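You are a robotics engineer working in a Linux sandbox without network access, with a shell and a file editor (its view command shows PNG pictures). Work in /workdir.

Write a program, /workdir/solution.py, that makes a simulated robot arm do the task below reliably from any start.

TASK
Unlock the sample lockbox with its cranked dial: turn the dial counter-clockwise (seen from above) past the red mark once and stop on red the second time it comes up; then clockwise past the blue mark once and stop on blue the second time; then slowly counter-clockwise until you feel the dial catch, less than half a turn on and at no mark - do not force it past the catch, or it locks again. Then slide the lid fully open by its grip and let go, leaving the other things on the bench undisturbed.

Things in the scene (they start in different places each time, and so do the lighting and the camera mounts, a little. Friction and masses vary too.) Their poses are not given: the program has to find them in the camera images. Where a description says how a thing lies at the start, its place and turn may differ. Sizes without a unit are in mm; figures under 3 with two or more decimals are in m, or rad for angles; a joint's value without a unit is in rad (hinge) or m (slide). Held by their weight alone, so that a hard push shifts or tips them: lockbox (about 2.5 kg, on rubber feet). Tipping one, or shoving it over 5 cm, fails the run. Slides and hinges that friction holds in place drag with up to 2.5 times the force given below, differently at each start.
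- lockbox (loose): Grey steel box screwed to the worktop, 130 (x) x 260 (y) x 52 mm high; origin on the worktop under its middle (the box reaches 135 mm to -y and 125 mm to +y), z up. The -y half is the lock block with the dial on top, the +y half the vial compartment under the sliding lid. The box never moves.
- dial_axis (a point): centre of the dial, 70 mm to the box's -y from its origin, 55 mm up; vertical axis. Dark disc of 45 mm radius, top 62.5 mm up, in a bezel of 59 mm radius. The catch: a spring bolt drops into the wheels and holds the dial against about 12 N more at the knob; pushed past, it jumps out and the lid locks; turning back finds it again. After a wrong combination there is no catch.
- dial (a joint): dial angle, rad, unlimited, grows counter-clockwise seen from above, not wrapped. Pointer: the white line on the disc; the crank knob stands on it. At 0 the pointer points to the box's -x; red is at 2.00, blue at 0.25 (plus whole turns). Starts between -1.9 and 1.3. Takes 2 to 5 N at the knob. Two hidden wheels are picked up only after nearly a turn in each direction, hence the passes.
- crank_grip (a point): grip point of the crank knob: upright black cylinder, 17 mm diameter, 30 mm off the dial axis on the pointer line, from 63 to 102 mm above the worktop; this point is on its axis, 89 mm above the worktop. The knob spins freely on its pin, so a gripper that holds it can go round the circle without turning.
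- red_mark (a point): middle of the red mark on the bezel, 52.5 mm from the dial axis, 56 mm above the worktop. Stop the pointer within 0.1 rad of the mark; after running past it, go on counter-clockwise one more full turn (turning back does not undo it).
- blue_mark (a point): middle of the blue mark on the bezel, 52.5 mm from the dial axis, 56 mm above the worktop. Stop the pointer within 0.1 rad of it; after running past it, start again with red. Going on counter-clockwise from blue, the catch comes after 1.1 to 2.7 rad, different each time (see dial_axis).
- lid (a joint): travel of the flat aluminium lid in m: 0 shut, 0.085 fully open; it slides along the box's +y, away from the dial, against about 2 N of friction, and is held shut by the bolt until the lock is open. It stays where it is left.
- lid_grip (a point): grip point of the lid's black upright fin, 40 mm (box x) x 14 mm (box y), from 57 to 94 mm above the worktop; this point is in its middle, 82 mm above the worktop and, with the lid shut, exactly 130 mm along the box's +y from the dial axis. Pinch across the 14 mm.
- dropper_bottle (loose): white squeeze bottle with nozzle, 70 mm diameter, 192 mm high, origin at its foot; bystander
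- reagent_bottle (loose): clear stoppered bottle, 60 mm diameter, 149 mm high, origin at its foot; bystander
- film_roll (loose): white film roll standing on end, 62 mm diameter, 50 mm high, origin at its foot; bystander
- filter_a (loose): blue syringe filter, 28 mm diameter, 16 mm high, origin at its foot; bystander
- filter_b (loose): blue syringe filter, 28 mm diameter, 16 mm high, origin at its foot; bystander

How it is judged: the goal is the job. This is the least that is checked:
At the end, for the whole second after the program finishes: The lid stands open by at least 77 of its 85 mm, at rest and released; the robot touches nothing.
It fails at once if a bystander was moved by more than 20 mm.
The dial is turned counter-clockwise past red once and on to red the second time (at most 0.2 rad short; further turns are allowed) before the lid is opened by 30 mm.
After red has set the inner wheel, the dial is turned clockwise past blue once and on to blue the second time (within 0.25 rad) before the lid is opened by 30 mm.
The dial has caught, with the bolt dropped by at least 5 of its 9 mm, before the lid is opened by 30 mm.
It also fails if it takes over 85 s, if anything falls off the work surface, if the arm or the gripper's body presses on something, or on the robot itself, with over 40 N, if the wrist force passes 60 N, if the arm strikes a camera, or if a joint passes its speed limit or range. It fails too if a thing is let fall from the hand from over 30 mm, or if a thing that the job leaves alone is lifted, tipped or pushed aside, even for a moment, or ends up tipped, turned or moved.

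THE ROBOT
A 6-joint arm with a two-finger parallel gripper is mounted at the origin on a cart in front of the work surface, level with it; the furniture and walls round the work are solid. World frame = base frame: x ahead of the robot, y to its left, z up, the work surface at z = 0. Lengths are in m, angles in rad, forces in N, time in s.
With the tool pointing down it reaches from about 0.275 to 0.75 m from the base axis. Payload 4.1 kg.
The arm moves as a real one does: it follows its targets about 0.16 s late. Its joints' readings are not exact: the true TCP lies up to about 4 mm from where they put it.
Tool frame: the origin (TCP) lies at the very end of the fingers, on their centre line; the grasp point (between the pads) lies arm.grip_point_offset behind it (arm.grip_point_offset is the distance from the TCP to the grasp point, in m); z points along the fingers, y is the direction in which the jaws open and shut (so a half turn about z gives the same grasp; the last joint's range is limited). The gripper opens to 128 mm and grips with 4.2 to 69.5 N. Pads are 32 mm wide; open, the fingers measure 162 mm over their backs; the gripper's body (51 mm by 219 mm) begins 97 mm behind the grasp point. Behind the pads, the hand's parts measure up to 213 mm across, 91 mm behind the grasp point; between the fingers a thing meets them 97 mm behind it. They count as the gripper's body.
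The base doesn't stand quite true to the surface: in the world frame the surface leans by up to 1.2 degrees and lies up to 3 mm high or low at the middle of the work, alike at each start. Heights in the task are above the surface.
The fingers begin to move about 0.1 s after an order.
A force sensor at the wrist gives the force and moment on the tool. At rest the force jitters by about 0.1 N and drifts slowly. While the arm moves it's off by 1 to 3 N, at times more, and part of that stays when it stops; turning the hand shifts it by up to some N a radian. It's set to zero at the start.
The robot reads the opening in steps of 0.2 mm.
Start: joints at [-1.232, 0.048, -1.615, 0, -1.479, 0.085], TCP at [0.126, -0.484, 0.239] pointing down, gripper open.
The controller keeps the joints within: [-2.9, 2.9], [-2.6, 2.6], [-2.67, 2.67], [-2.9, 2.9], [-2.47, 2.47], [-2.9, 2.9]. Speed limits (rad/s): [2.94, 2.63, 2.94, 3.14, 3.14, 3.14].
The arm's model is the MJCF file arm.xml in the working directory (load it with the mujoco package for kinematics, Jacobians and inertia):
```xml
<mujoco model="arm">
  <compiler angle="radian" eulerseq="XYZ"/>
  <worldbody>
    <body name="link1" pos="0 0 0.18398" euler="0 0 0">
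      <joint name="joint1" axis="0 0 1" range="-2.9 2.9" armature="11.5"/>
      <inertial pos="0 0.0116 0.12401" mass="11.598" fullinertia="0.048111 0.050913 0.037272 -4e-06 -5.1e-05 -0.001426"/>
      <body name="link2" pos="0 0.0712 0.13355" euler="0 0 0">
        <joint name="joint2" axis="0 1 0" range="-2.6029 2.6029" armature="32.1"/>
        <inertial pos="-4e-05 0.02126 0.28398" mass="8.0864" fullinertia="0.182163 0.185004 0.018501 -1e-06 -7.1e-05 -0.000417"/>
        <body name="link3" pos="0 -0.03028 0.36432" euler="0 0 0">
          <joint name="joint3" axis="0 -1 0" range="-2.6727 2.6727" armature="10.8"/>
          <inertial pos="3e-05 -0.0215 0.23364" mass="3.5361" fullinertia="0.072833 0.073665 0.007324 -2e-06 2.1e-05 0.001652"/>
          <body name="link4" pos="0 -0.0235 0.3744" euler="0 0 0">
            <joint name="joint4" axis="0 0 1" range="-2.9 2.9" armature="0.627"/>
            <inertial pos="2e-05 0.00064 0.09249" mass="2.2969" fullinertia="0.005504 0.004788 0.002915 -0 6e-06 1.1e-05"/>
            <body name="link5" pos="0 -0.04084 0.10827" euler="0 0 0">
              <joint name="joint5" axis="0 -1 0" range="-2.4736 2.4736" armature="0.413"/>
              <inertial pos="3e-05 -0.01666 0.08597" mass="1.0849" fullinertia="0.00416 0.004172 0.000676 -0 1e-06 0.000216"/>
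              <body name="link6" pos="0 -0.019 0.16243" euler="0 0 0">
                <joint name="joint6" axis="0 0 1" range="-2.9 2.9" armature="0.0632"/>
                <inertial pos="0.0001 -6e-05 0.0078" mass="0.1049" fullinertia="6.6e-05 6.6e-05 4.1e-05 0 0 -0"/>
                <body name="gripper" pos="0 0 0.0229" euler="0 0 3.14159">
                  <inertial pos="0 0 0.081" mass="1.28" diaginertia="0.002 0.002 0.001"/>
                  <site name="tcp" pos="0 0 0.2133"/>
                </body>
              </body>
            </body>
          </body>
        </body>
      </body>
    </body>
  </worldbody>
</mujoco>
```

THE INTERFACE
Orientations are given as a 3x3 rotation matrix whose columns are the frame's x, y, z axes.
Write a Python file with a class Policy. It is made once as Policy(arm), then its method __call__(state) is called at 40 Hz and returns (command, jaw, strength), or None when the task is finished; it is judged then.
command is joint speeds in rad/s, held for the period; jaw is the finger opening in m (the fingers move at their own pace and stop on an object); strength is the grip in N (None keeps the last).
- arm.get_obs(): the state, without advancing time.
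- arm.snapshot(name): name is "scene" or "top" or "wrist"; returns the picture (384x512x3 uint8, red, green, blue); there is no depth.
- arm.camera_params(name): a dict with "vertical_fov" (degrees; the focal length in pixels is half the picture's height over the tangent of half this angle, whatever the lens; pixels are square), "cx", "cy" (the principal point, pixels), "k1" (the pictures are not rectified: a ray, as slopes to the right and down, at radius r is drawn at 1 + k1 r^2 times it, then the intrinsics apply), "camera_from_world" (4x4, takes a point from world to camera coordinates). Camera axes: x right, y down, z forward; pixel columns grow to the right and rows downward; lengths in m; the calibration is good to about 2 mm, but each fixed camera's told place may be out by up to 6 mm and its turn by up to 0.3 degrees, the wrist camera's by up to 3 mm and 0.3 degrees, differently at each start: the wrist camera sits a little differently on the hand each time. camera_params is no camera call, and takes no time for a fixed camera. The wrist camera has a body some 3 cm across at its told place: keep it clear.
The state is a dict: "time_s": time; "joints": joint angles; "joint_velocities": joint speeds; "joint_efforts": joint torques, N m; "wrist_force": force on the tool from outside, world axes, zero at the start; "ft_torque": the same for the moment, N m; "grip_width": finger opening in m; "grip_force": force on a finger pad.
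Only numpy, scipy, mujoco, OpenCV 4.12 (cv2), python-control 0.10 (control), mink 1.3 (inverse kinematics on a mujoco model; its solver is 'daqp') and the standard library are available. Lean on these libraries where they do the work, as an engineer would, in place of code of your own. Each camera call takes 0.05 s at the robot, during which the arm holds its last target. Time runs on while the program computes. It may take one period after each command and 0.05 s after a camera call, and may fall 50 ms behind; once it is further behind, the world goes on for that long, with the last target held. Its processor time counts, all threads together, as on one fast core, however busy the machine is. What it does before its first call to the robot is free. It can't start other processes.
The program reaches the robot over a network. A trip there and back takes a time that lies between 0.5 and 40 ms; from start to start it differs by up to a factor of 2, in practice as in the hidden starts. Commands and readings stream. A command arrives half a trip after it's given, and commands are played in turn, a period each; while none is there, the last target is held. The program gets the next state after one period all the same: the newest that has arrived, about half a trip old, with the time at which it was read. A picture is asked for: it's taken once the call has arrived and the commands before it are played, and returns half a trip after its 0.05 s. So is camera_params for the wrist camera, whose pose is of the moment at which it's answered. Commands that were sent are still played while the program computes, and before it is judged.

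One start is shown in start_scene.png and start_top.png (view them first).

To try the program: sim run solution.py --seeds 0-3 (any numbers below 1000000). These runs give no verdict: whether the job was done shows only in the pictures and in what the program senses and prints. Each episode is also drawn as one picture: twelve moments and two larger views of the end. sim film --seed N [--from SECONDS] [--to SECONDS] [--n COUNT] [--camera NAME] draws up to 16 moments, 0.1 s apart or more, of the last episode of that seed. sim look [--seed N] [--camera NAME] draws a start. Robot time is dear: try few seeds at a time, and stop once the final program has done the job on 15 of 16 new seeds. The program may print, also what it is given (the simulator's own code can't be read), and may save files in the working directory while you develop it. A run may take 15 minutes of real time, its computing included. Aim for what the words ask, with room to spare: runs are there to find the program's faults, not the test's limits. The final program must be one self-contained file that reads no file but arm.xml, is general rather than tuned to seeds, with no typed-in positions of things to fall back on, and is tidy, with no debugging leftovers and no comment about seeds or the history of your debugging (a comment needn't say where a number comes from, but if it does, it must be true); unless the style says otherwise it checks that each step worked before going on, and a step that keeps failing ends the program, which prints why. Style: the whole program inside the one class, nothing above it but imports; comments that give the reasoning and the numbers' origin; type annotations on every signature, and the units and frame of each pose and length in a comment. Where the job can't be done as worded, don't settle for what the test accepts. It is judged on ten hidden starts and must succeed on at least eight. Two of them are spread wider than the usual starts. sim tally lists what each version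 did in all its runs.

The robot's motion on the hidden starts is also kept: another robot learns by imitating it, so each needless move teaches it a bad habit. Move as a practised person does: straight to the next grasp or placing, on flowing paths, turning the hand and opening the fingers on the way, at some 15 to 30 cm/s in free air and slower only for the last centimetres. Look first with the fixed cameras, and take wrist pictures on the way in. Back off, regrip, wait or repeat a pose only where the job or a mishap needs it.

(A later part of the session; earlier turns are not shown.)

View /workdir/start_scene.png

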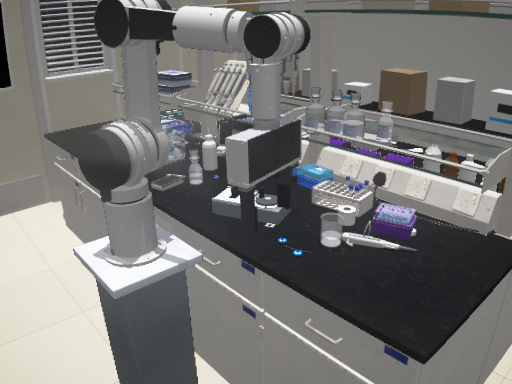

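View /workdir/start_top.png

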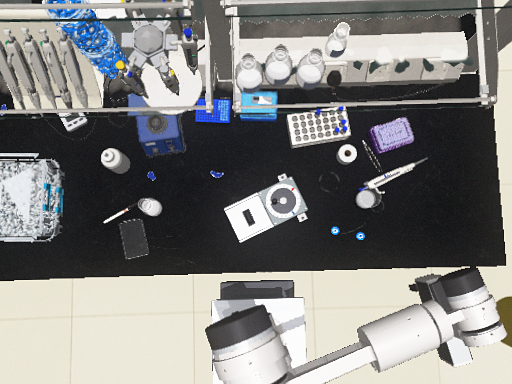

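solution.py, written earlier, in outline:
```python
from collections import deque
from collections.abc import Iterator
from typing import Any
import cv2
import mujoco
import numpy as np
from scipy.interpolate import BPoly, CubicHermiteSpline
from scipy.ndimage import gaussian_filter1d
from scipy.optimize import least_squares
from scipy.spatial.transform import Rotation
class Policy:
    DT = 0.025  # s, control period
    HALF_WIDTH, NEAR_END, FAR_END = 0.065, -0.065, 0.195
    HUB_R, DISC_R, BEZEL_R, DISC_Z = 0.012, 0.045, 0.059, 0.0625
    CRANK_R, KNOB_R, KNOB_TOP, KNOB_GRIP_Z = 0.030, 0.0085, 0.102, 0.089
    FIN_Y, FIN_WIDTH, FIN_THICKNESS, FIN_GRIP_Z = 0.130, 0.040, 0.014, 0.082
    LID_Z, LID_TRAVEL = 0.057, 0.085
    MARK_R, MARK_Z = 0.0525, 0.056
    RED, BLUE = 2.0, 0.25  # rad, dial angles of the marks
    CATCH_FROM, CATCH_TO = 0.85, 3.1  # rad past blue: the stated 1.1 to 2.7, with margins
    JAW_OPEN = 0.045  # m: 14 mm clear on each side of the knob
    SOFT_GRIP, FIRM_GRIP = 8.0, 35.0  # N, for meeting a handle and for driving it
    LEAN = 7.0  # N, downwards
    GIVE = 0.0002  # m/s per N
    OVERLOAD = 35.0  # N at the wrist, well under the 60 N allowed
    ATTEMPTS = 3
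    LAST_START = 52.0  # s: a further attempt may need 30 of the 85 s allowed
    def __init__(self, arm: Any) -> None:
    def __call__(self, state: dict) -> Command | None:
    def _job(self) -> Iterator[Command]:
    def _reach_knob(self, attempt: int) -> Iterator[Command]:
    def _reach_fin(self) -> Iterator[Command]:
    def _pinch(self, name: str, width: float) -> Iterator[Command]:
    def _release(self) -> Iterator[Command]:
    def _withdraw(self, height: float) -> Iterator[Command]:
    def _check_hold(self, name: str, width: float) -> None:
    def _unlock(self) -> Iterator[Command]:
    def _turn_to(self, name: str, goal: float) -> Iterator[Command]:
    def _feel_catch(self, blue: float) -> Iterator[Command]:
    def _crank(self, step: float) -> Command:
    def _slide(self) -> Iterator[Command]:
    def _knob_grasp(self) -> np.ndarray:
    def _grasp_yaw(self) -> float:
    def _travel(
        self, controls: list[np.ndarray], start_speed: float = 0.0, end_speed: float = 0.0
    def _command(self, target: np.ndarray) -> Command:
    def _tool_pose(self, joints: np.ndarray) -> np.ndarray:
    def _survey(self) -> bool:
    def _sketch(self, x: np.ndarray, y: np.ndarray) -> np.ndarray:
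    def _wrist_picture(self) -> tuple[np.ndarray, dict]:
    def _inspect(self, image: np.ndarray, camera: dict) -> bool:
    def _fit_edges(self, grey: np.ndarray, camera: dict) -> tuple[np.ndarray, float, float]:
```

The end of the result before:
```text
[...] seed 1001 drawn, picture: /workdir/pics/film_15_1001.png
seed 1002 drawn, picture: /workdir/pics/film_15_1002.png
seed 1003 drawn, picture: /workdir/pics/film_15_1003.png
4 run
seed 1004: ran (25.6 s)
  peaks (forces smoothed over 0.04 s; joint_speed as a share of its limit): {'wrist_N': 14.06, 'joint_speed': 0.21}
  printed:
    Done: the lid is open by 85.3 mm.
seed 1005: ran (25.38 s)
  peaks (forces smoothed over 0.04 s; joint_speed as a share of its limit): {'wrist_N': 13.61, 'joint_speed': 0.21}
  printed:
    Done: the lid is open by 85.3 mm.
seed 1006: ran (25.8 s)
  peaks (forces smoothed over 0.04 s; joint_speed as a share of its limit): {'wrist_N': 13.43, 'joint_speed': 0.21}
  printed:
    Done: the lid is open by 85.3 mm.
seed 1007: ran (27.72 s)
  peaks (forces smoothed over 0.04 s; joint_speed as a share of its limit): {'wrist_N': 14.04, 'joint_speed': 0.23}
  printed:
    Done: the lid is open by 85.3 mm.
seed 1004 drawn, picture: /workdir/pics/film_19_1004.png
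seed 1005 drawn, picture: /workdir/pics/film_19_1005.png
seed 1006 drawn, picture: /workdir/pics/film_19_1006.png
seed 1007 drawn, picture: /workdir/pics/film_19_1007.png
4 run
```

```bash
cd /workdir; sim run solution.py --seeds 1008-1011 | grep -v drawn;  sim run solution.py --seeds 1012-1015 | grep -v drawn; sim tally
for s in $(seq 1000 1015); do f=$(sim look --seed $s --camera top | awk '{print $2}'); mv $f dev/top/$s.png; done
python - <<'E'
import cv2,glob,numpy as np
W=[];D=[]
for s in range(1000,1016):
    im=cv2.imread(glob.glob(f'pics/film_*_{s}.png')[0]);W.append(cv2.resize(im[675:1030,:600],None,fx=.7,fy=.7))
    e=cv2.cvtColor(im[675:,600:],6);b=cv2.resize(cv2.imread(f'dev/top/{s}.png',0),e.shape[::-1]);e=np.clip(e*(b.mean()/e.mean()),0,255).astype('uint8')
    D.append(np.dstack([e,e,b])[100:320,90:520])
for n,T in(('m',W),('z',D)):cv2.imwrite(f'dev/{n}.png',np.vstack([np.hstack(T[i*4:i*4+4]) for i in range(4)]))
E
```

View /workdir/dev/m.png

View /workdir/dev/z.png

```text
seed 1008: ran (27.72 s)
  peaks (forces smoothed over 0.04 s; joint_speed as a share of its limit): {'wrist_N': 14.64, 'joint_speed': 0.21}
  printed:
    Done: the lid is open by 85.3 mm.
seed 1009: ran (25.9 s)
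  peaks (forces smoothed over 0.04 s; joint_speed as a share of its limit): {'wrist_N': 13.51, 'joint_speed': 0.22}
  printed:
    Done: the lid is open by 85.3 mm.
seed 1010: ran (25.74 s, 0.05 s of it while the program computed)
  peaks (forces smoothed over 0.04 s; joint_speed as a share of its limit): {'wrist_N': 31.65, 'joint_speed': 0.22}
  printed:
    Done: the lid is open by 85.2 mm.
seed 1011: ran (24.95 s)
  peaks (forces smoothed over 0.04 s; joint_speed as a share of its limit): {'wrist_N': 13.66, 'joint_speed': 0.21}
  printed:
    Done: the lid is open by 85.3 mm.
4 run
seed 1012: ran (28.2 s)
  peaks (forces smoothed over 0.04 s; joint_speed as a share of its limit): {'wrist_N': 17.77, 'joint_speed': 0.22}
  printed:
    Done: the lid is open by 85.3 mm.
seed 1013: ran (25.3 s)
  peaks (forces smoothed over 0.04 s; joint_speed as a share of its limit): {'wrist_N': 14.72, 'joint_speed': 0.22}
  printed:
    Done: the lid is open by 85.3 mm.
seed 1014: ran (25.79 s)
  peaks (forces smoothed over 0.04 s; joint_speed as a share of its limit): {'wrist_N': 15.23, 'joint_speed': 0.2}
  printed:
    Done: the lid is open by 85.3 mm.
seed 1015: ran (26.34 s)
  peaks (forces smoothed over 0.04 s; joint_speed as a share of its limit): {'wrist_N': 19.12, 'joint_speed': 0.22}
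  printed:
    Done: the lid is open by 85.3 mm.
4 run
version 1, dev/p0.py: 1 runs, on seeds 0; peak wrist force 0 N, highest fall 0 mm, largest shift of a thing to be left alone 0 mm
version 2, dev/p1.py: 2 runs, on seeds 16,25; peak wrist force 1 N, highest fall 0 mm, largest shift of a thing to be left alone 0 mm
version 3, dev/t.py: 1 runs, on seeds 0; peak wrist force 18 N, highest fall 0 mm, largest shift of a thing to be left alone 0 mm
version 4, dev/t.py: 3 runs, on seeds 0-2; peak wrist force 16 N, highest fall 0 mm, largest shift of a thing to be left alone 0 mm
version 5, dev/t.py: 3 runs, on seeds 10,16,25; peak wrist force 17 N, highest fall 0 mm, largest shift of a thing to be left alone 0 mm
version 6, dev/fault.py: 1 runs, on seeds 28; peak wrist force 25 N, highest fall 0 mm, largest shift of a thing to be left alone 0 mm
version 7, solution.py as it stands: 16 runs, on seeds 1000-1015; peak wrist force 32 N, highest fall 0 mm, largest shift of a thing to be left alone 0 mm
```

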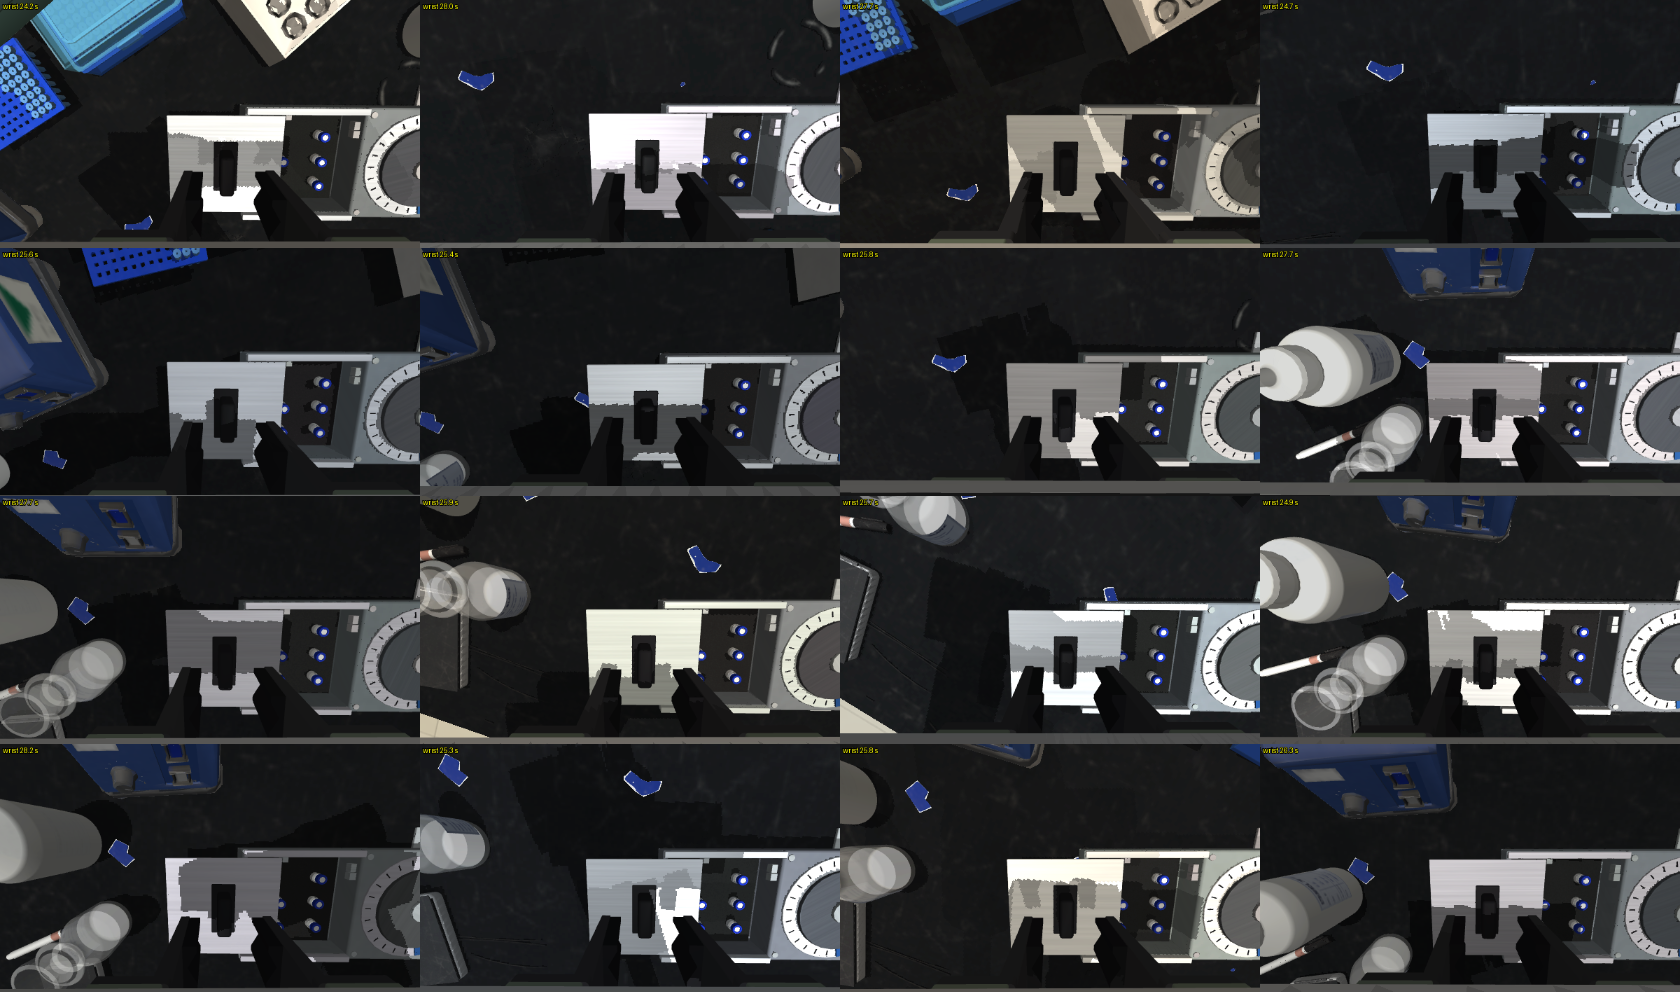

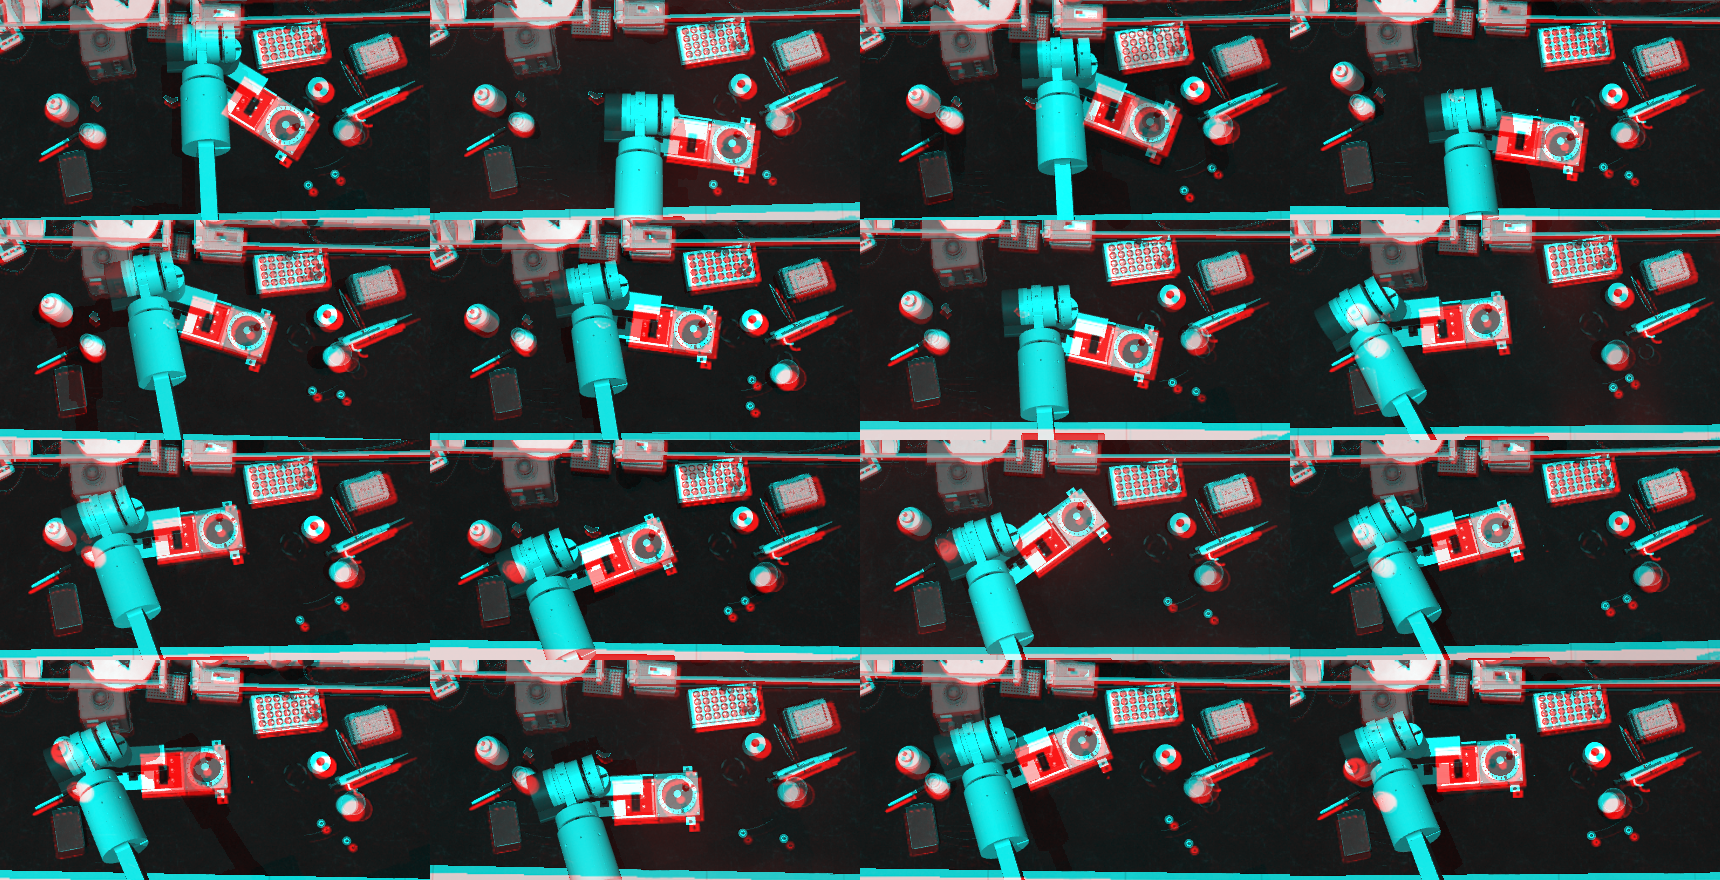

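```bash
cd /workdir; a=$(sim film --seed 1010 --from 2.4 --to 8.4 --n 16 --camera wrist | grep -o '/workdir.*png'); cp $a dev/m.png;  a=$(sim film --seed 1010 --from 17.5 --to 24.5 --n 16 --camera wrist| grep -o '/workdir.*png'); cp $a dev/z.png; awk 'length>100' solution.py; grep -n -i 'seed\|dbg' solution.py
```

View /workdir/dev/m.png

View /workdir/dev/z.png

```bash
cd /workdir; python - <<'E'
import cv2,glob,numpy as np
out=[]
for s in range(1000,1016):
    im=cv2.imread(glob.glob(f'pics/film_*_{s}.png')[0],0);e=cv2.resize(im[675:1125,600:1200],(512,384),interpolation=cv2.INTER_AREA);b=cv2.imread(f'dev/top/{s}.png',0)
    if s==1010: print(im.shape)
    out.append(np.dstack([e,e,b])[110:250,200:360])
cv2.imwrite('dev/o.png',cv2.resize(np.vstack([np.hstack(out[i*4:i*4+4]) for i in range(4)]),None,fx=2.5,fy=2.5))
E
```

View /workdir/dev/o.png

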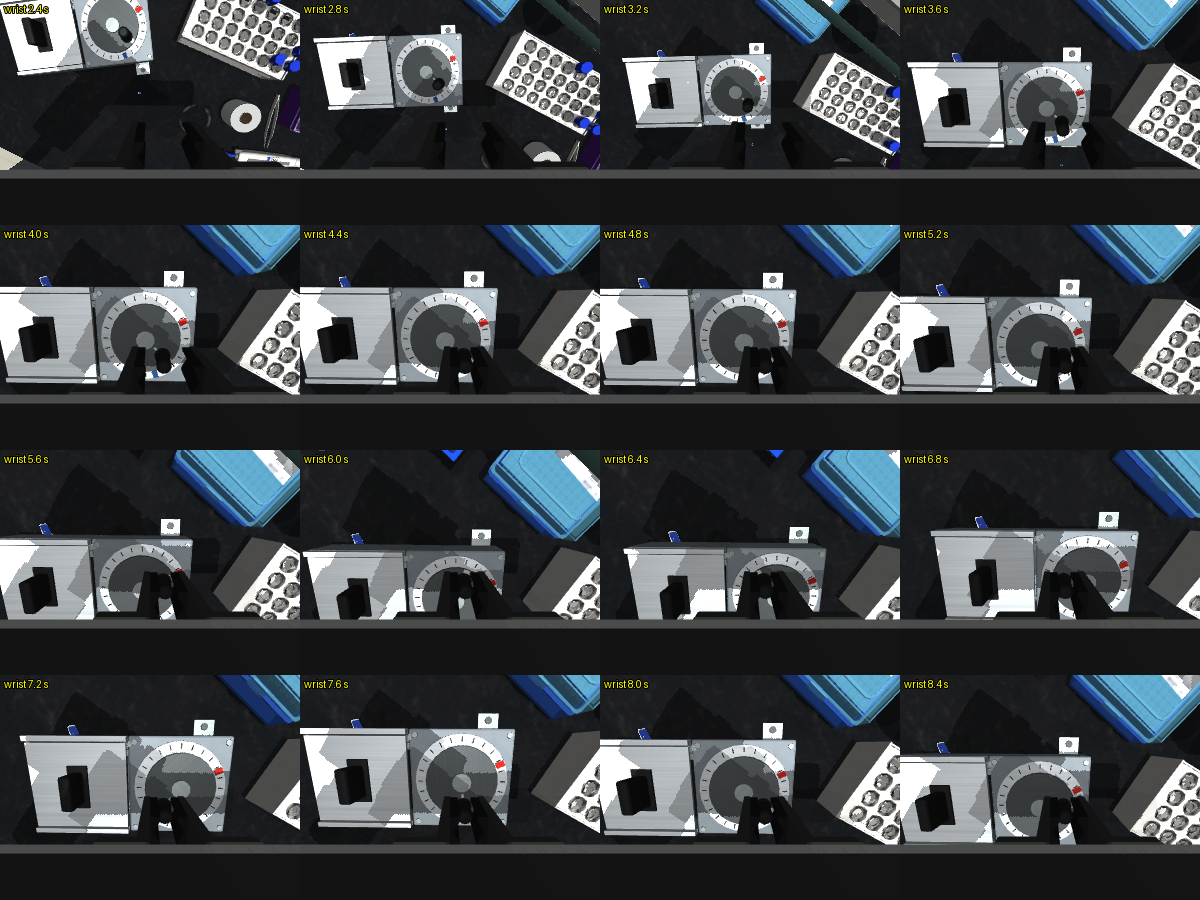

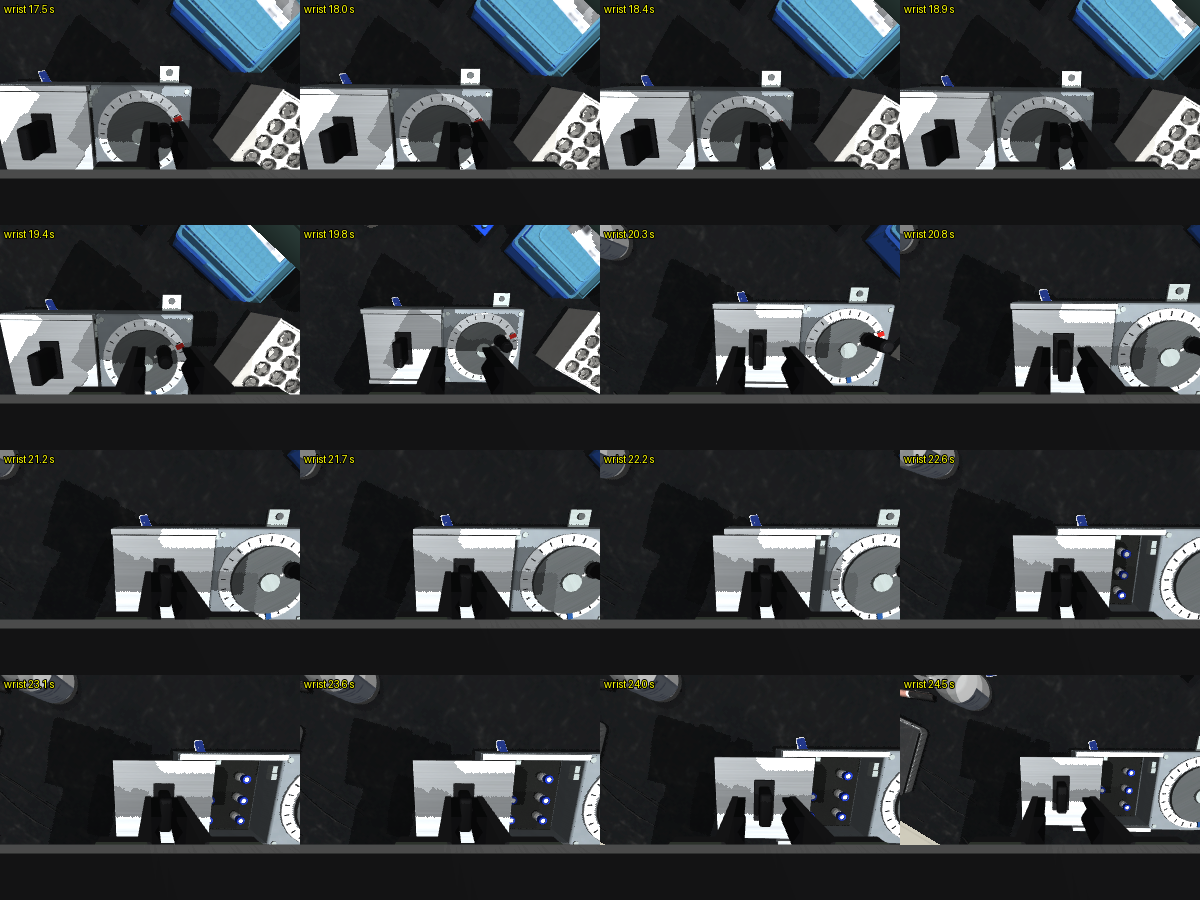

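```text
(1125, 1200)
```

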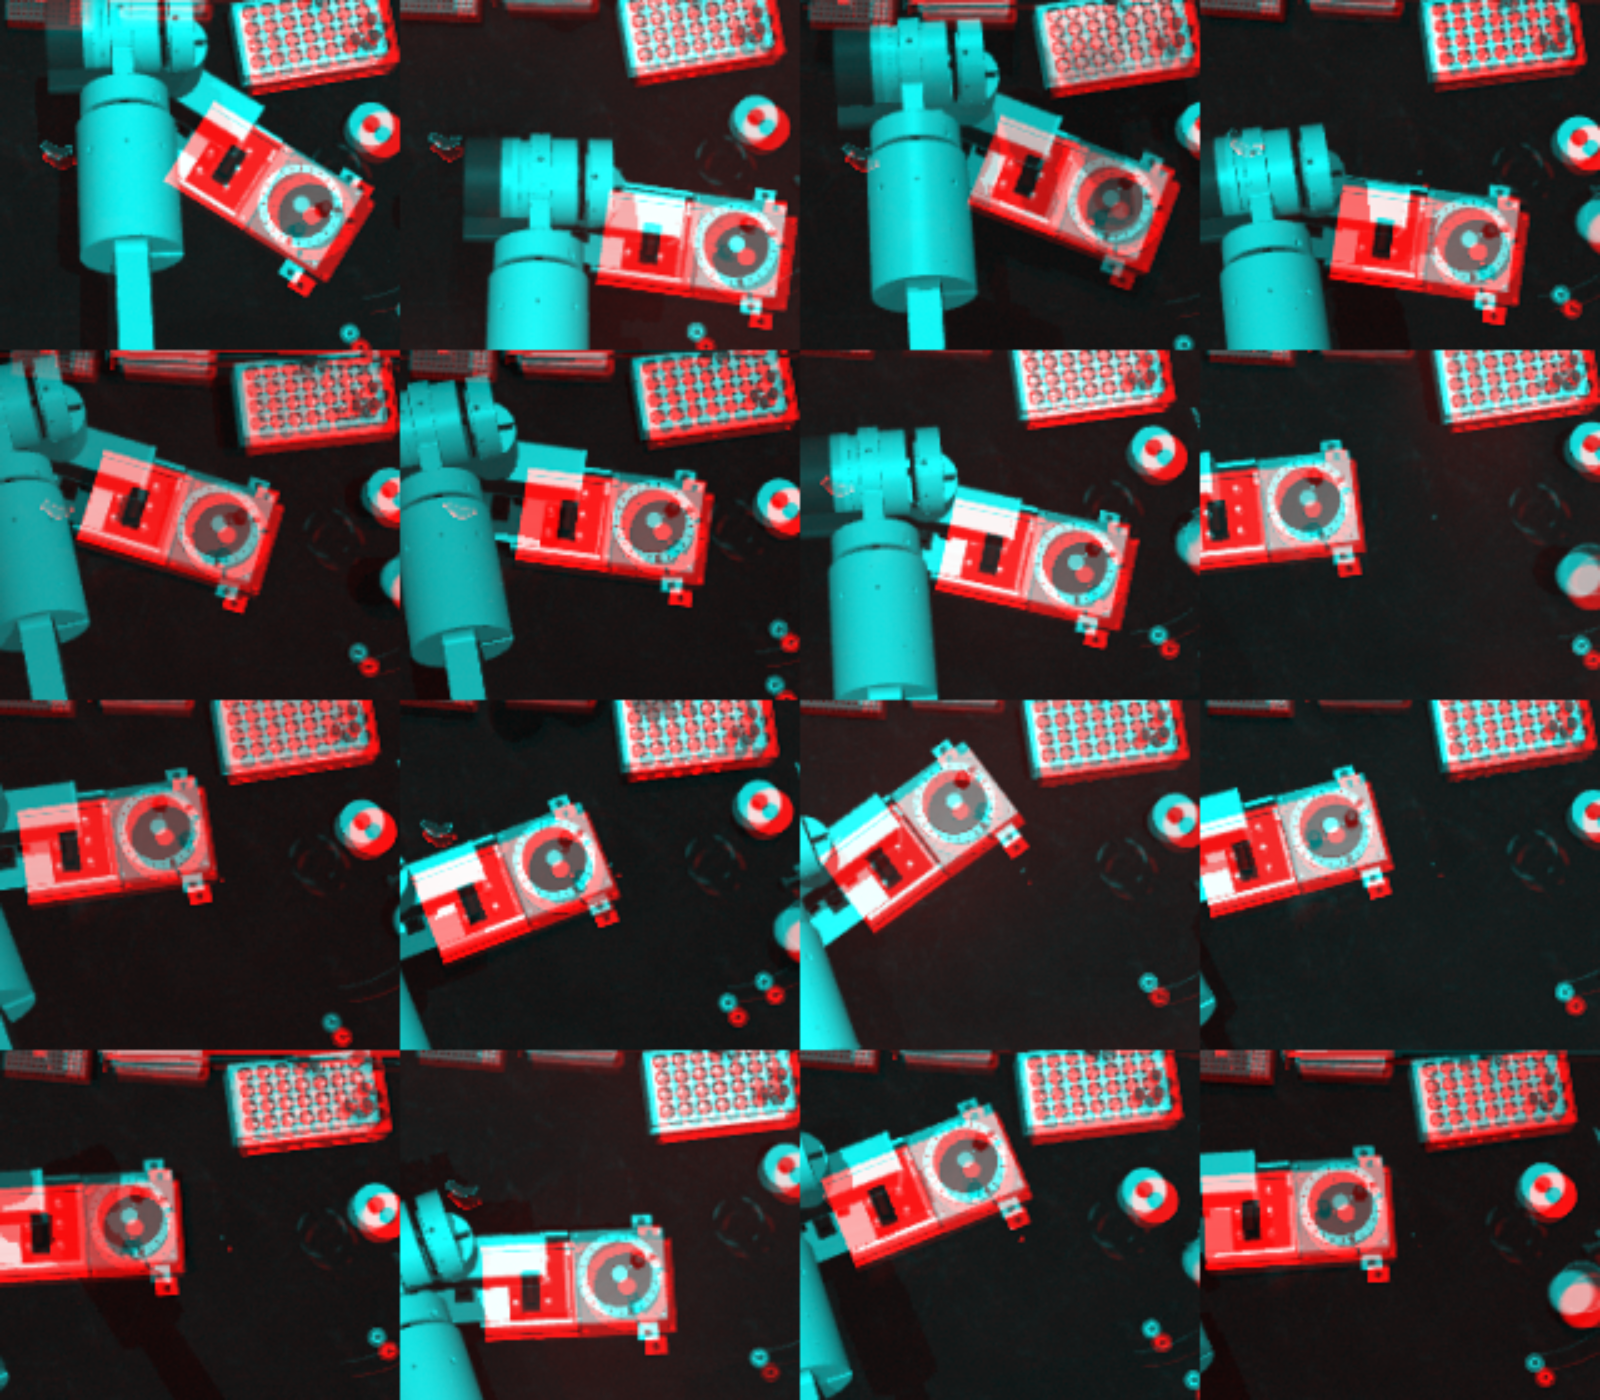

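```bash
cd /workdir; a=$(sim film --seed 1010 --from 2.9 --to 3.4 --n 6 --camera wrist | grep -o '/workdir.*png'); cp $a dev/m.png; a=$(sim film --seed 1010 --from 19.2 --to 19.9 --n 4 --camera scene | grep -o '/workdir.*png'); cp $a dev/o.png; python - <<'E'
import pickle,cv2,numpy as np
e=pickle.load(open('dev/ex1.pkl','rb'));s=pickle.load(open('dev/start0.pkl','rb'))
a=cv2.resize(s['top'][0][40:160,150:512],None,fx=4,fy=4,interpolation=2);b=cv2.resize(s['scene'][0][0:240,150:512],None,fx=4,fy=4,interpolation=2)
cv2.imwrite('dev/z.png',np.vstack([a,b])[...,::-1])
E
```

View /workdir/dev/m.png

View /workdir/dev/z.png

View /workdir/dev/o.png

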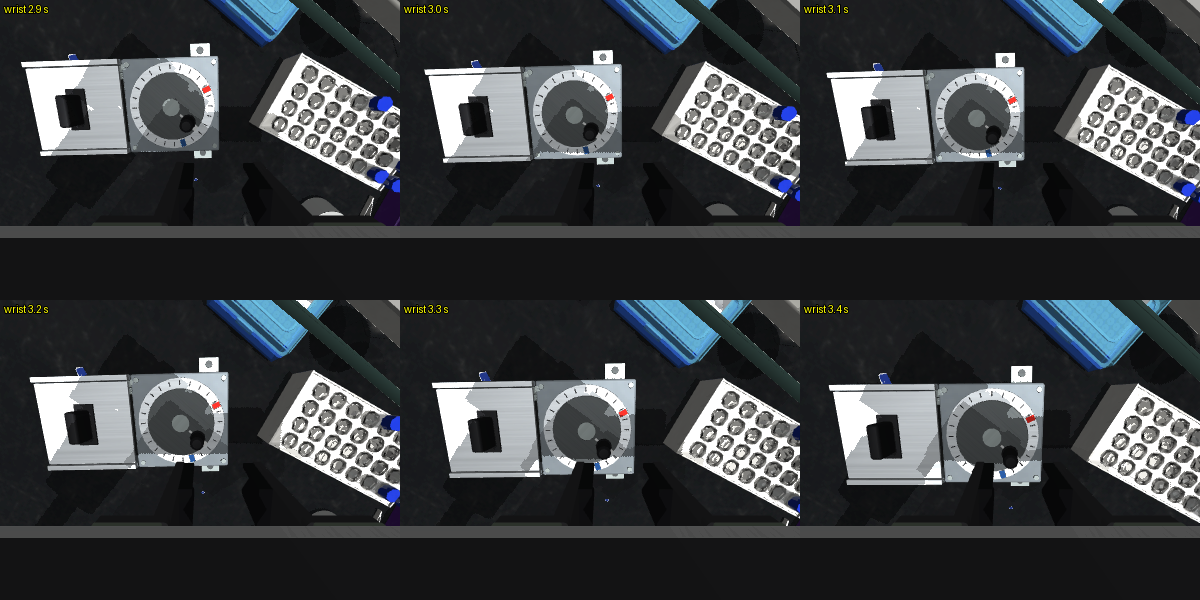

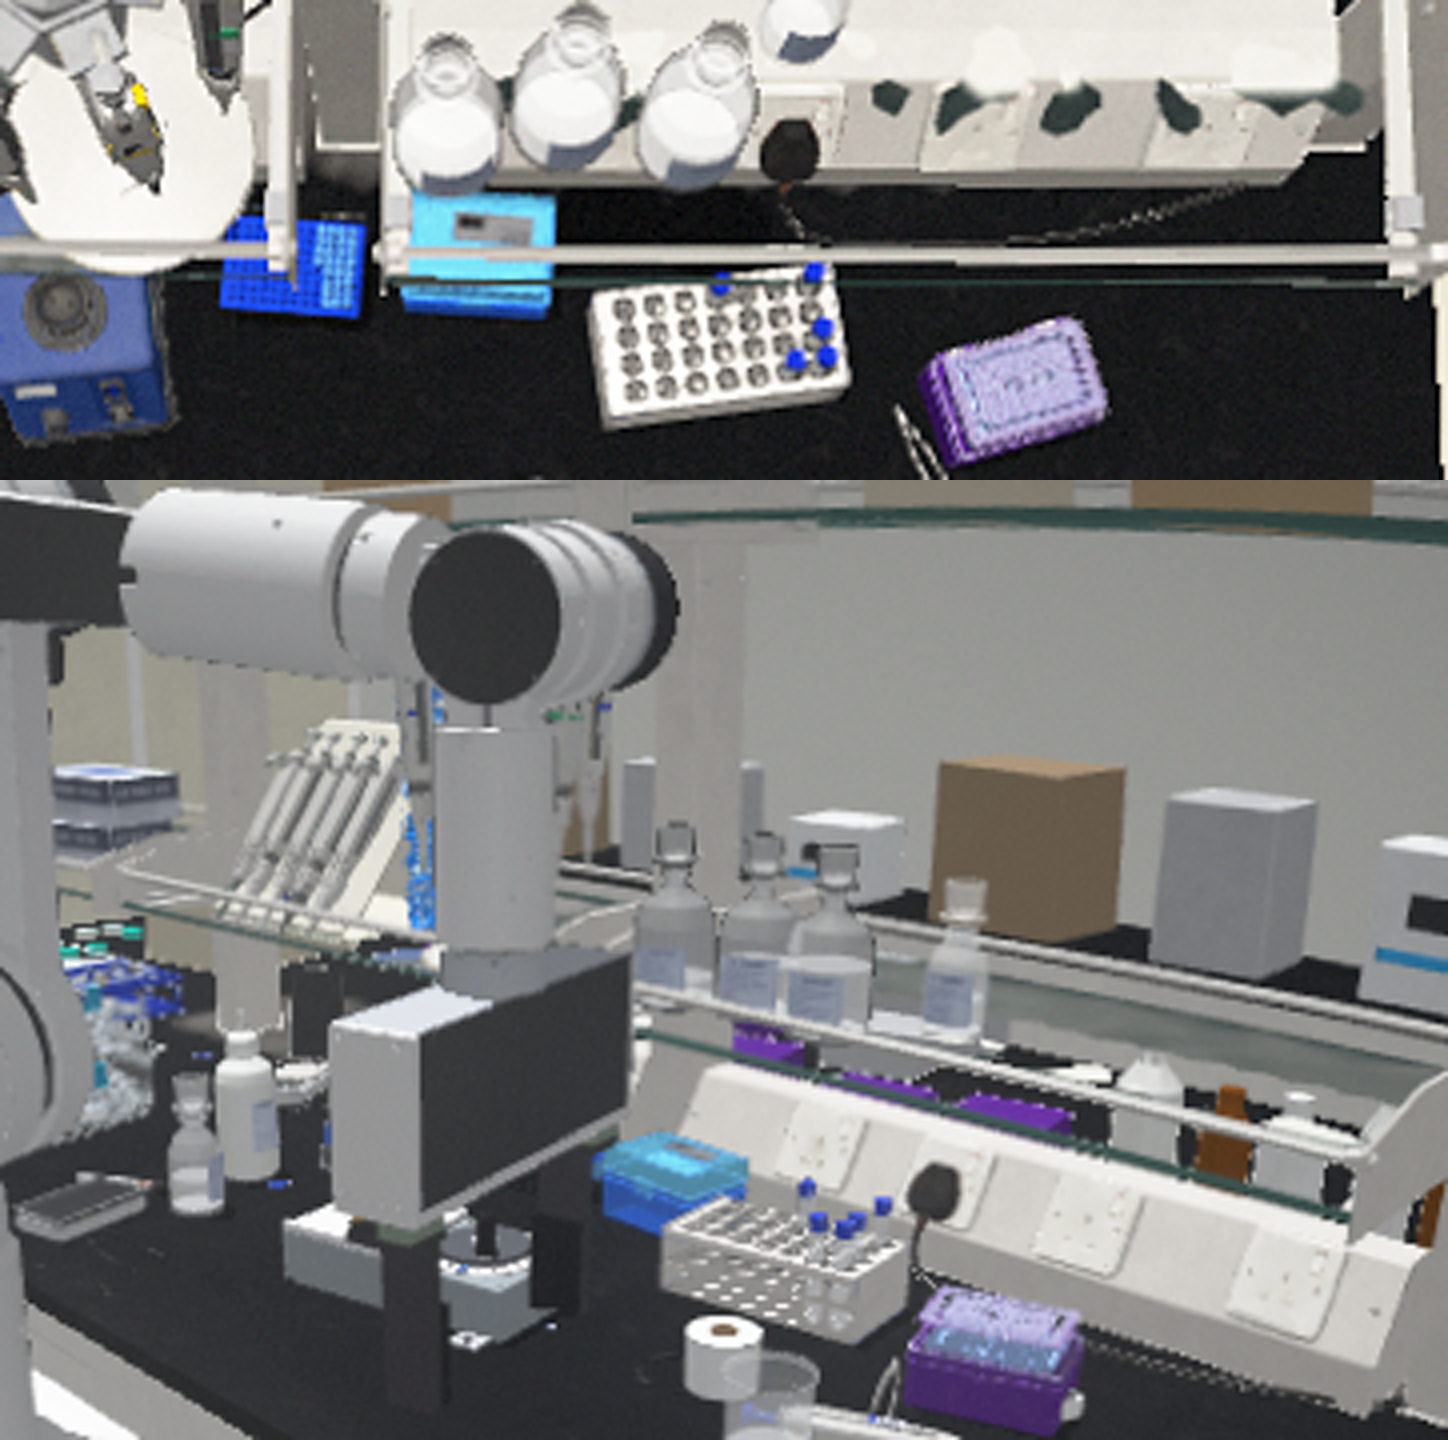

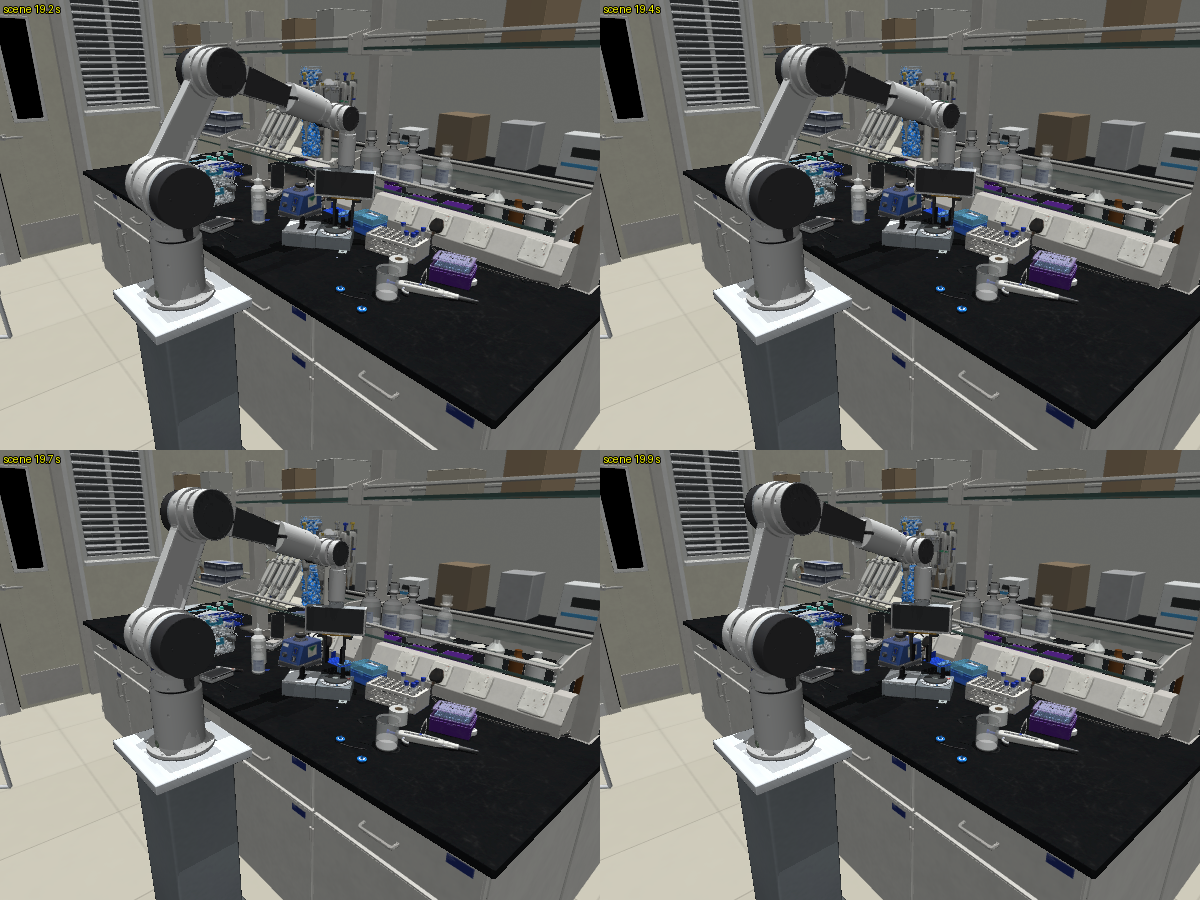

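```bash
cd /workdir; cat > dev/f.py <<'E'
import sys;sys.path.insert(0,'.')
import pickle,cv2,numpy as np
from scipy.optimize import least_squares
from solution import Policy
np.set_printoptions(precision=3,suppress=True)
P=Policy.__new__(Policy);s=pickle.load(open('dev/start0.pkl','rb'));ct,cs=s['top'][1],s['scene'][1]
for n,t,c in [('bracket',(1408,290),(1352,1225)),('rail',(1400,252),(1345,1160))]:
  t=np.array(t)/4+[150,40]-.4;c=(np.array(c)-[0,480])/4+[150,0]-.4
  r=least_squares(lambda p:np.r_[P._project(ct,p)-t,P._project(cs,p)-c],[.7,-.5,.2]);print(n,r.x,r.fun)
  if n=='bracket':z=r.x[2]
for t in[(385,293),(293,290),(480,283),(800,285)]:
  t=np.array(t)/4+[150,40]-.4;print(least_squares(lambda p:P._project(ct,np.r_[p,z])-t,[.7,0]).x)
# register each look to the calibrated start by the static bench clutter
ref=cv2.cvtColor(s['top'][0],7);sift=cv2.SIFT_create();k0,d0=sift.detectAndCompute(ref[:250],None)
class A:
  camera_params=lambda s,n:ct
  snapshot=lambda s,n:im
P.arm=A();o=[]
for k in [*range(1,61),*range(1000,1016)]:
  im=cv2.imread(f'dev/top/{k}.png')[...,::-1].copy();k1,d1=sift.detectAndCompute(cv2.cvtColor(im,7)[:250],None)
  m=[a for a,b in cv2.BFMatcher().knnMatch(d1,d0,k=2) if a.distance<.7*b.distance]
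  H,_=cv2.findHomography(np.float32([k1[a.queryIdx].pt for a in m]),np.float32([k0[a.trainIdx].pt for a in m]),cv2.RANSAC,2);im=cv2.warpPerspective(im,H,(512,384));P._survey()
  y=P.yaw;ext=.1095*abs(np.sin(y))+.0255*np.cos(y);o.append([k,*P.origin[:2],y,P.origin[0]+.03+ext,P.origin[0]-.215*np.sin(y)+ext,P.origin[0]+.03+.0755*np.cos(y)-.0156*np.sin(y)+.015,P.origin[0]-.07*np.sin(y)])
o=np.array(o);print(o[np.argsort(-o[:,4:7].max(1))[:10]]);print(o.min(0),o.max(0))
E
python dev/f.py
```

```text
bracket [ 0.741 -0.733  0.223] [ 1.436 -0.944 -1.674  0.718]
rail [ 0.759 -0.711  0.261] [ 2.09  -1.352 -2.506  1.109]
[0.734 0.055]
[0.736 0.126]
[ 0.743 -0.018]
[ 0.742 -0.266]
[[  48.       0.635    0.008    0.578    0.746    0.599    0.735    0.597]
 [  16.       0.629   -0.004    0.178    0.704    0.635    0.746    0.617]
 [1010.       0.629   -0.022    0.618    0.743    0.589    0.726    0.588]
 [1014.       0.629   -0.049    0.418    0.727    0.609    0.737    0.601]
 [  41.       0.617    0.02     0.218    0.696    0.619    0.732    0.602]
 [  23.       0.611   -0.031    0.058    0.673    0.63     0.73     0.607]
 [  36.       0.614   -0.019    0.458    0.715    0.59     0.72     0.583]
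 [  40.       0.53    -0.073   -0.542    0.638    0.719    0.648    0.566]
 [  21.       0.512   -0.109   -0.582    0.623    0.712    0.629    0.55 ]
 [1008.       0.593   -0.037    0.138    0.663    0.604    0.711    0.583]]
[ 1.     0.422 -0.268 -0.662  0.5    0.458  0.536  0.436] [1015.       0.635    0.062    0.618    0.746    0.719    0.746    0.617]
```

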